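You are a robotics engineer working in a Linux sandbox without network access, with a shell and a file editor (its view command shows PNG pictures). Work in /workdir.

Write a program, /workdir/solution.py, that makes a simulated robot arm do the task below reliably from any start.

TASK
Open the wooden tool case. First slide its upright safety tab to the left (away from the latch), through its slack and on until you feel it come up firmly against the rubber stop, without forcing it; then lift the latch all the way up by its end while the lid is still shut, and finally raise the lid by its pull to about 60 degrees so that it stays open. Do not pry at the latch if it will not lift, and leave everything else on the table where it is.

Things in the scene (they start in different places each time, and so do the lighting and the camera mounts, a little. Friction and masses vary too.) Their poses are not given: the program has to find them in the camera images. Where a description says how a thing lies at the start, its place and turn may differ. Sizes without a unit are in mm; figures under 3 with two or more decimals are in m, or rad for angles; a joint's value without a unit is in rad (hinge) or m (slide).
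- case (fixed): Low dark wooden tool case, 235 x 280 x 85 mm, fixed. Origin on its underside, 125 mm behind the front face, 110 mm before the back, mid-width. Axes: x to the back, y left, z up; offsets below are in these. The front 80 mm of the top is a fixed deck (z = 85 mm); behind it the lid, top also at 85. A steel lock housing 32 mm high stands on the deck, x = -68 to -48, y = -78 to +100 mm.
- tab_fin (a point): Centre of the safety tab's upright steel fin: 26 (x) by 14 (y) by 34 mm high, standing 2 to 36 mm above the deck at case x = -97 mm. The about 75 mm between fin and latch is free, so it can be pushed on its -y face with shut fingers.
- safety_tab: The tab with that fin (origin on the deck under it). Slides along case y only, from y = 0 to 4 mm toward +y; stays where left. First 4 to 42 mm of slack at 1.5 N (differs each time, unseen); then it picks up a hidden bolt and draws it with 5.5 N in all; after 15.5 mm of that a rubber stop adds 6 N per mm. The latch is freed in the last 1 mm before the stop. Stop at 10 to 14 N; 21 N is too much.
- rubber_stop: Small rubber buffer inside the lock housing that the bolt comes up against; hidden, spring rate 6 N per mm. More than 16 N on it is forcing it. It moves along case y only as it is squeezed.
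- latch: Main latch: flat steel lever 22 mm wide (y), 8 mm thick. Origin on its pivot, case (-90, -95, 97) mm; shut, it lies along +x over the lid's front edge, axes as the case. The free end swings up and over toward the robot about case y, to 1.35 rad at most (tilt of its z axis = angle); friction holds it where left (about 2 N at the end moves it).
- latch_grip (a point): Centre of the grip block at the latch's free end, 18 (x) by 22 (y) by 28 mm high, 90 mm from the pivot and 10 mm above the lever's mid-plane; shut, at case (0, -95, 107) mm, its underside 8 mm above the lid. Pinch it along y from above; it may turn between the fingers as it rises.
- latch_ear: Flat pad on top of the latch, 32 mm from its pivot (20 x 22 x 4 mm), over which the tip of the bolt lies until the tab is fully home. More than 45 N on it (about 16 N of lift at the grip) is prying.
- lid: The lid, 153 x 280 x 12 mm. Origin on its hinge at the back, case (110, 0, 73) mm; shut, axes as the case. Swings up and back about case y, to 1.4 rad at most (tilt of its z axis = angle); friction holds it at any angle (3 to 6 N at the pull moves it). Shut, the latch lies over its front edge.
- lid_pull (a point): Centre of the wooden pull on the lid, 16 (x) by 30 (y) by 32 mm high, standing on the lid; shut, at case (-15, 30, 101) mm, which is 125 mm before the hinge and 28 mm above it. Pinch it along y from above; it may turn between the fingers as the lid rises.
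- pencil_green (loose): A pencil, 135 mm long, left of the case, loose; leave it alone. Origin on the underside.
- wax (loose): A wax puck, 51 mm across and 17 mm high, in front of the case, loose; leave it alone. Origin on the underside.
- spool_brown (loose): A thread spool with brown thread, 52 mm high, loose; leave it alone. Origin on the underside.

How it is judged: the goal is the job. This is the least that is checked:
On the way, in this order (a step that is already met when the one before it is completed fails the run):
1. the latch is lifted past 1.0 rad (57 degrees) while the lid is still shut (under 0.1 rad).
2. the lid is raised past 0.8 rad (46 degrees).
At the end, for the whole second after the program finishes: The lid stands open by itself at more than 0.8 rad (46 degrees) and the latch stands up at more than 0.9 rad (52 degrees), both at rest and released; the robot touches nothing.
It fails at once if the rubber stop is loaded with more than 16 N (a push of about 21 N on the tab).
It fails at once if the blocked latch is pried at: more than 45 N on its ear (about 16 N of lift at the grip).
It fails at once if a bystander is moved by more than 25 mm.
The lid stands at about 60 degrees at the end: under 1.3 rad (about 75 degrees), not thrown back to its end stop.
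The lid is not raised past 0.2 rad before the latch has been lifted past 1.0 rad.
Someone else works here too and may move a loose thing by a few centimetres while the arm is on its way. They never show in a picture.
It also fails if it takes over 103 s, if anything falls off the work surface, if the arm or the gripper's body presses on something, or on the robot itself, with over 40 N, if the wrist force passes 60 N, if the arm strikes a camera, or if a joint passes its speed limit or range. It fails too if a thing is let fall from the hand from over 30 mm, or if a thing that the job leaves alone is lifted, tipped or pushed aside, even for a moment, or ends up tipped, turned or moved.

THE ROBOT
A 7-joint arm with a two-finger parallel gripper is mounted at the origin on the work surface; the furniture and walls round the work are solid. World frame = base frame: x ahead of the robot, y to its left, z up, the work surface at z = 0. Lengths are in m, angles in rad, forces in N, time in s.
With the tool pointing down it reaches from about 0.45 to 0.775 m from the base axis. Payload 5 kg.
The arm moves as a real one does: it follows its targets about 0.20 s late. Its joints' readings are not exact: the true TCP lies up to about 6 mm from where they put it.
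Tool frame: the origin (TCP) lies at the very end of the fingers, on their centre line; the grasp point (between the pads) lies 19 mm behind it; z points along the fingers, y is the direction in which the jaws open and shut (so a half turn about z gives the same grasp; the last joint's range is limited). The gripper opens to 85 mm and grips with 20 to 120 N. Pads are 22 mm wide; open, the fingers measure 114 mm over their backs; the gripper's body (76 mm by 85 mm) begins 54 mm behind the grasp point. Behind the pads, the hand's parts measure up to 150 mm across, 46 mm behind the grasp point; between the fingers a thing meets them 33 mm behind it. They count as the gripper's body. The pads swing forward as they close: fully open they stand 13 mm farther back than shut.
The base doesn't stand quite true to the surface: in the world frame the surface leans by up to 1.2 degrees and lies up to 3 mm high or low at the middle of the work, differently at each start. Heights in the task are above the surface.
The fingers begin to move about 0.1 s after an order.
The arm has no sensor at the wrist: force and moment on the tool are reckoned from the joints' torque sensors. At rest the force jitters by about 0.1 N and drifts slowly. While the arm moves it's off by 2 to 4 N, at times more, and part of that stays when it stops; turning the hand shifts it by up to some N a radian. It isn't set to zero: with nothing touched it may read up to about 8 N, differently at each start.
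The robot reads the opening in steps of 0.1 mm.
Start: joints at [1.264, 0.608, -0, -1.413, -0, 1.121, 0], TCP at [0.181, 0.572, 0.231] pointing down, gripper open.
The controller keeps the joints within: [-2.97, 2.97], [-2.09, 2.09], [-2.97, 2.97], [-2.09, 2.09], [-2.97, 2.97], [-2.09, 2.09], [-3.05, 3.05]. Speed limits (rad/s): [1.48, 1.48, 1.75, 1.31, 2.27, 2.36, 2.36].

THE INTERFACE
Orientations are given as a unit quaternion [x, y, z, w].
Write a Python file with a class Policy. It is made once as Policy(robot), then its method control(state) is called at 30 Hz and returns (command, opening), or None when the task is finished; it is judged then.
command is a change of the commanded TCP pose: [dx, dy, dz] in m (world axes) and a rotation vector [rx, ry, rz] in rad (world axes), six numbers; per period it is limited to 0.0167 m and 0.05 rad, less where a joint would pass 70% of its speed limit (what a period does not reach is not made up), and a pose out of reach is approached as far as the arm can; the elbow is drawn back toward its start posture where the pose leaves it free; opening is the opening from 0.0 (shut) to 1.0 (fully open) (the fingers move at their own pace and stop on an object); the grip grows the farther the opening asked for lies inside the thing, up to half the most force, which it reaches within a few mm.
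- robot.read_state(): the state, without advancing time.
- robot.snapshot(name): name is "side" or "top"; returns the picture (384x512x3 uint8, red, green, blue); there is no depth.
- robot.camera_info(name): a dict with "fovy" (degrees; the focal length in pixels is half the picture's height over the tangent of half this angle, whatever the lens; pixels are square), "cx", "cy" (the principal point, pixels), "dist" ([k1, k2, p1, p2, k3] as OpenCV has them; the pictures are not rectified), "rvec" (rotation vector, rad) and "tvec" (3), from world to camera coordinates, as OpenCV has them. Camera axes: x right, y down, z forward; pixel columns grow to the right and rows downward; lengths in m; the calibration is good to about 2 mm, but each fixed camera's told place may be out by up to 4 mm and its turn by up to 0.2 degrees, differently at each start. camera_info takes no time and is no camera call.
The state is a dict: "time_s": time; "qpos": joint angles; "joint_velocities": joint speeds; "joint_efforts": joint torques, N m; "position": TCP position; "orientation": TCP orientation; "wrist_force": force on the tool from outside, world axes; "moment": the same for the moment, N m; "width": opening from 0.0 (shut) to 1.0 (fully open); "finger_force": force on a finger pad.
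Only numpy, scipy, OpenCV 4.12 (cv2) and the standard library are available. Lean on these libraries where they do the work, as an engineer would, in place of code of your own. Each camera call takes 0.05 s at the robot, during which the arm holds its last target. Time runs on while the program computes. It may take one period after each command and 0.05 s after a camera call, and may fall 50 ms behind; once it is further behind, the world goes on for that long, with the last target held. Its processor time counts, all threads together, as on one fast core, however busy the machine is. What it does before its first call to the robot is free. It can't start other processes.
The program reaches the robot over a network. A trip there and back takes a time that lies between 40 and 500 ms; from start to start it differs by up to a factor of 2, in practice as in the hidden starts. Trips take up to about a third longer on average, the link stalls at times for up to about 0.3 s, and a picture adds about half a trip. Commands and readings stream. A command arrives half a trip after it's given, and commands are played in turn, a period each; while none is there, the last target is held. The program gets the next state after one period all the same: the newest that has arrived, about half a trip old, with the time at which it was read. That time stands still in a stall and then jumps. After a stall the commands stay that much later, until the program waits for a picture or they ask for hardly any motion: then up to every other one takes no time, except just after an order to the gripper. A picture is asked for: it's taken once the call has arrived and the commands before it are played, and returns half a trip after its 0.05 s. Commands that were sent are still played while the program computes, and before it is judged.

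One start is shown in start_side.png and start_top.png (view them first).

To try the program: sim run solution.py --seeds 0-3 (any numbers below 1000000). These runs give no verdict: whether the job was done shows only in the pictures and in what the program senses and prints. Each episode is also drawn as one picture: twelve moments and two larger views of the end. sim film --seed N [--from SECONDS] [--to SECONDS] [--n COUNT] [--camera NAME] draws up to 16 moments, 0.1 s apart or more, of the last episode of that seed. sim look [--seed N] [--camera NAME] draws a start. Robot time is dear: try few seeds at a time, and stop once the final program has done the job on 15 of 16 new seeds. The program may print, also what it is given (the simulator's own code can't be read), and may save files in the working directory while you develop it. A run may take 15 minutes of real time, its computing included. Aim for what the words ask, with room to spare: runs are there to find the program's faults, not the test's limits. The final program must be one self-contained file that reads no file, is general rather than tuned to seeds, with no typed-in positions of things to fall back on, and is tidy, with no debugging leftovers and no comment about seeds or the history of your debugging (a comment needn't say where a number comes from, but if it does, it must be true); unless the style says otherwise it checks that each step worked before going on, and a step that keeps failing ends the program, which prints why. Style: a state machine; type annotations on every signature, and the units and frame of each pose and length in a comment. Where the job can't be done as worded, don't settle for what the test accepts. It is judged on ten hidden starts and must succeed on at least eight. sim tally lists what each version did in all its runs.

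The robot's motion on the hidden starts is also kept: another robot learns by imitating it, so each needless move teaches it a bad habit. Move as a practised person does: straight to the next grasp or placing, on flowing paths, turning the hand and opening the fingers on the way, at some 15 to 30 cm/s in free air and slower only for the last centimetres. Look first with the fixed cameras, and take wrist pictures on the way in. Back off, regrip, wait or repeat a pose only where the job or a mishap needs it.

View /workdir/start_side.png

View /workdir/start_top.png

```bash
cd /workdir; ls -la; sim --help; sim run --help; sim look --help; sim film --help; nproc; python3 -V
```

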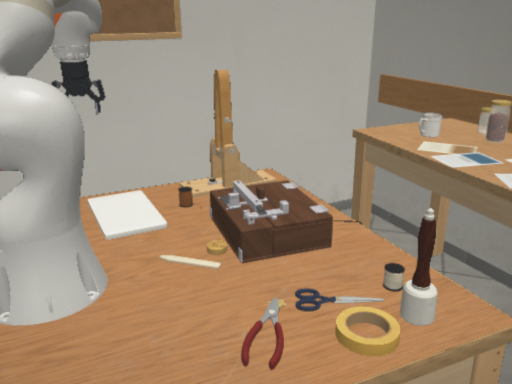

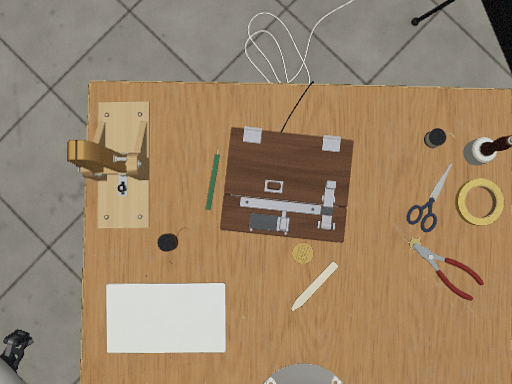

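```text
total 544
drwxr-xr-x  3 agent agent   4096 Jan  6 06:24 .
drwxr-xr-x 23 root  root    4096 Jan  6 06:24 ..
drwxr-xr-x  2 agent agent   4096 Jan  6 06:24 pics
-rw-r--r--  1 agent agent 236351 Jan  1  1970 start_side.png
-rw-r--r--  1 agent agent 304124 Jan  1  1970 start_top.png
usage: sim [-h] {run,look,film,tally} ...

positional arguments:
  {run,look,film,tally}

options:
  -h, --help            show this help message and exit
usage: sim run [-h] [--seeds SEEDS] [--film] program

positional arguments:
  program

options:
  -h, --help     show this help message and exit
  --seeds SEEDS
  --film
usage: sim look [-h] [--seed SEED] [--camera CAMERA]

options:
  -h, --help       show this help message and exit
  --seed SEED
  --camera CAMERA
usage: sim film [-h] [--seed SEED] [--from START] [--to STOP] [--n N]
                [--camera CAMERA]

options:
  -h, --help       show this help message and exit
  --seed SEED
  --from START
  --to STOP
  --n N
  --camera CAMERA
4
Python 3.13.15
```

```bash
cd /workdir; for s in 0 1 2; do sim look --seed $s; done; ls -la pics; sim tally
python3 -c "
import cv2
for n,b in (('top',(200,105,380,265)),('side',(190,150,350,275))):
    im=cv2.imread(f'start_{n}.png');print(im.shape)
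    cv2.imwrite(f'z_{n}.png',cv2.resize(im[b[1]:b[3],b[0]:b[2]],None,fx=6,fy=6,interpolation=cv2.INTER_CUBIC))
"; python3 -c "import matplotlib, PIL"; pip list 2>/dev/null
```

View /workdir/z_top.png

View /workdir/z_side.png

```text
picture: /workdir/pics/look_1.png
picture: /workdir/pics/look_2.png
picture: /workdir/pics/look_3.png
total 704
drwxr-xr-x 2 agent agent   4096 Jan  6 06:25 .
drwxr-xr-x 3 agent agent   4096 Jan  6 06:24 ..
-rw-r--r-- 1 agent agent 237021 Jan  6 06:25 look_1.png
-rw-r--r-- 1 agent agent 236866 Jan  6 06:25 look_2.png
-rw-r--r-- 1 agent agent 237016 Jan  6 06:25 look_3.png
no runs yet
(384, 512, 3)
(384, 512, 3)
Traceback (most recent call last):
  File "<string>", line 1, in <module>
    import matplotlib, PIL
ModuleNotFoundError: No module named 'matplotlib'
```

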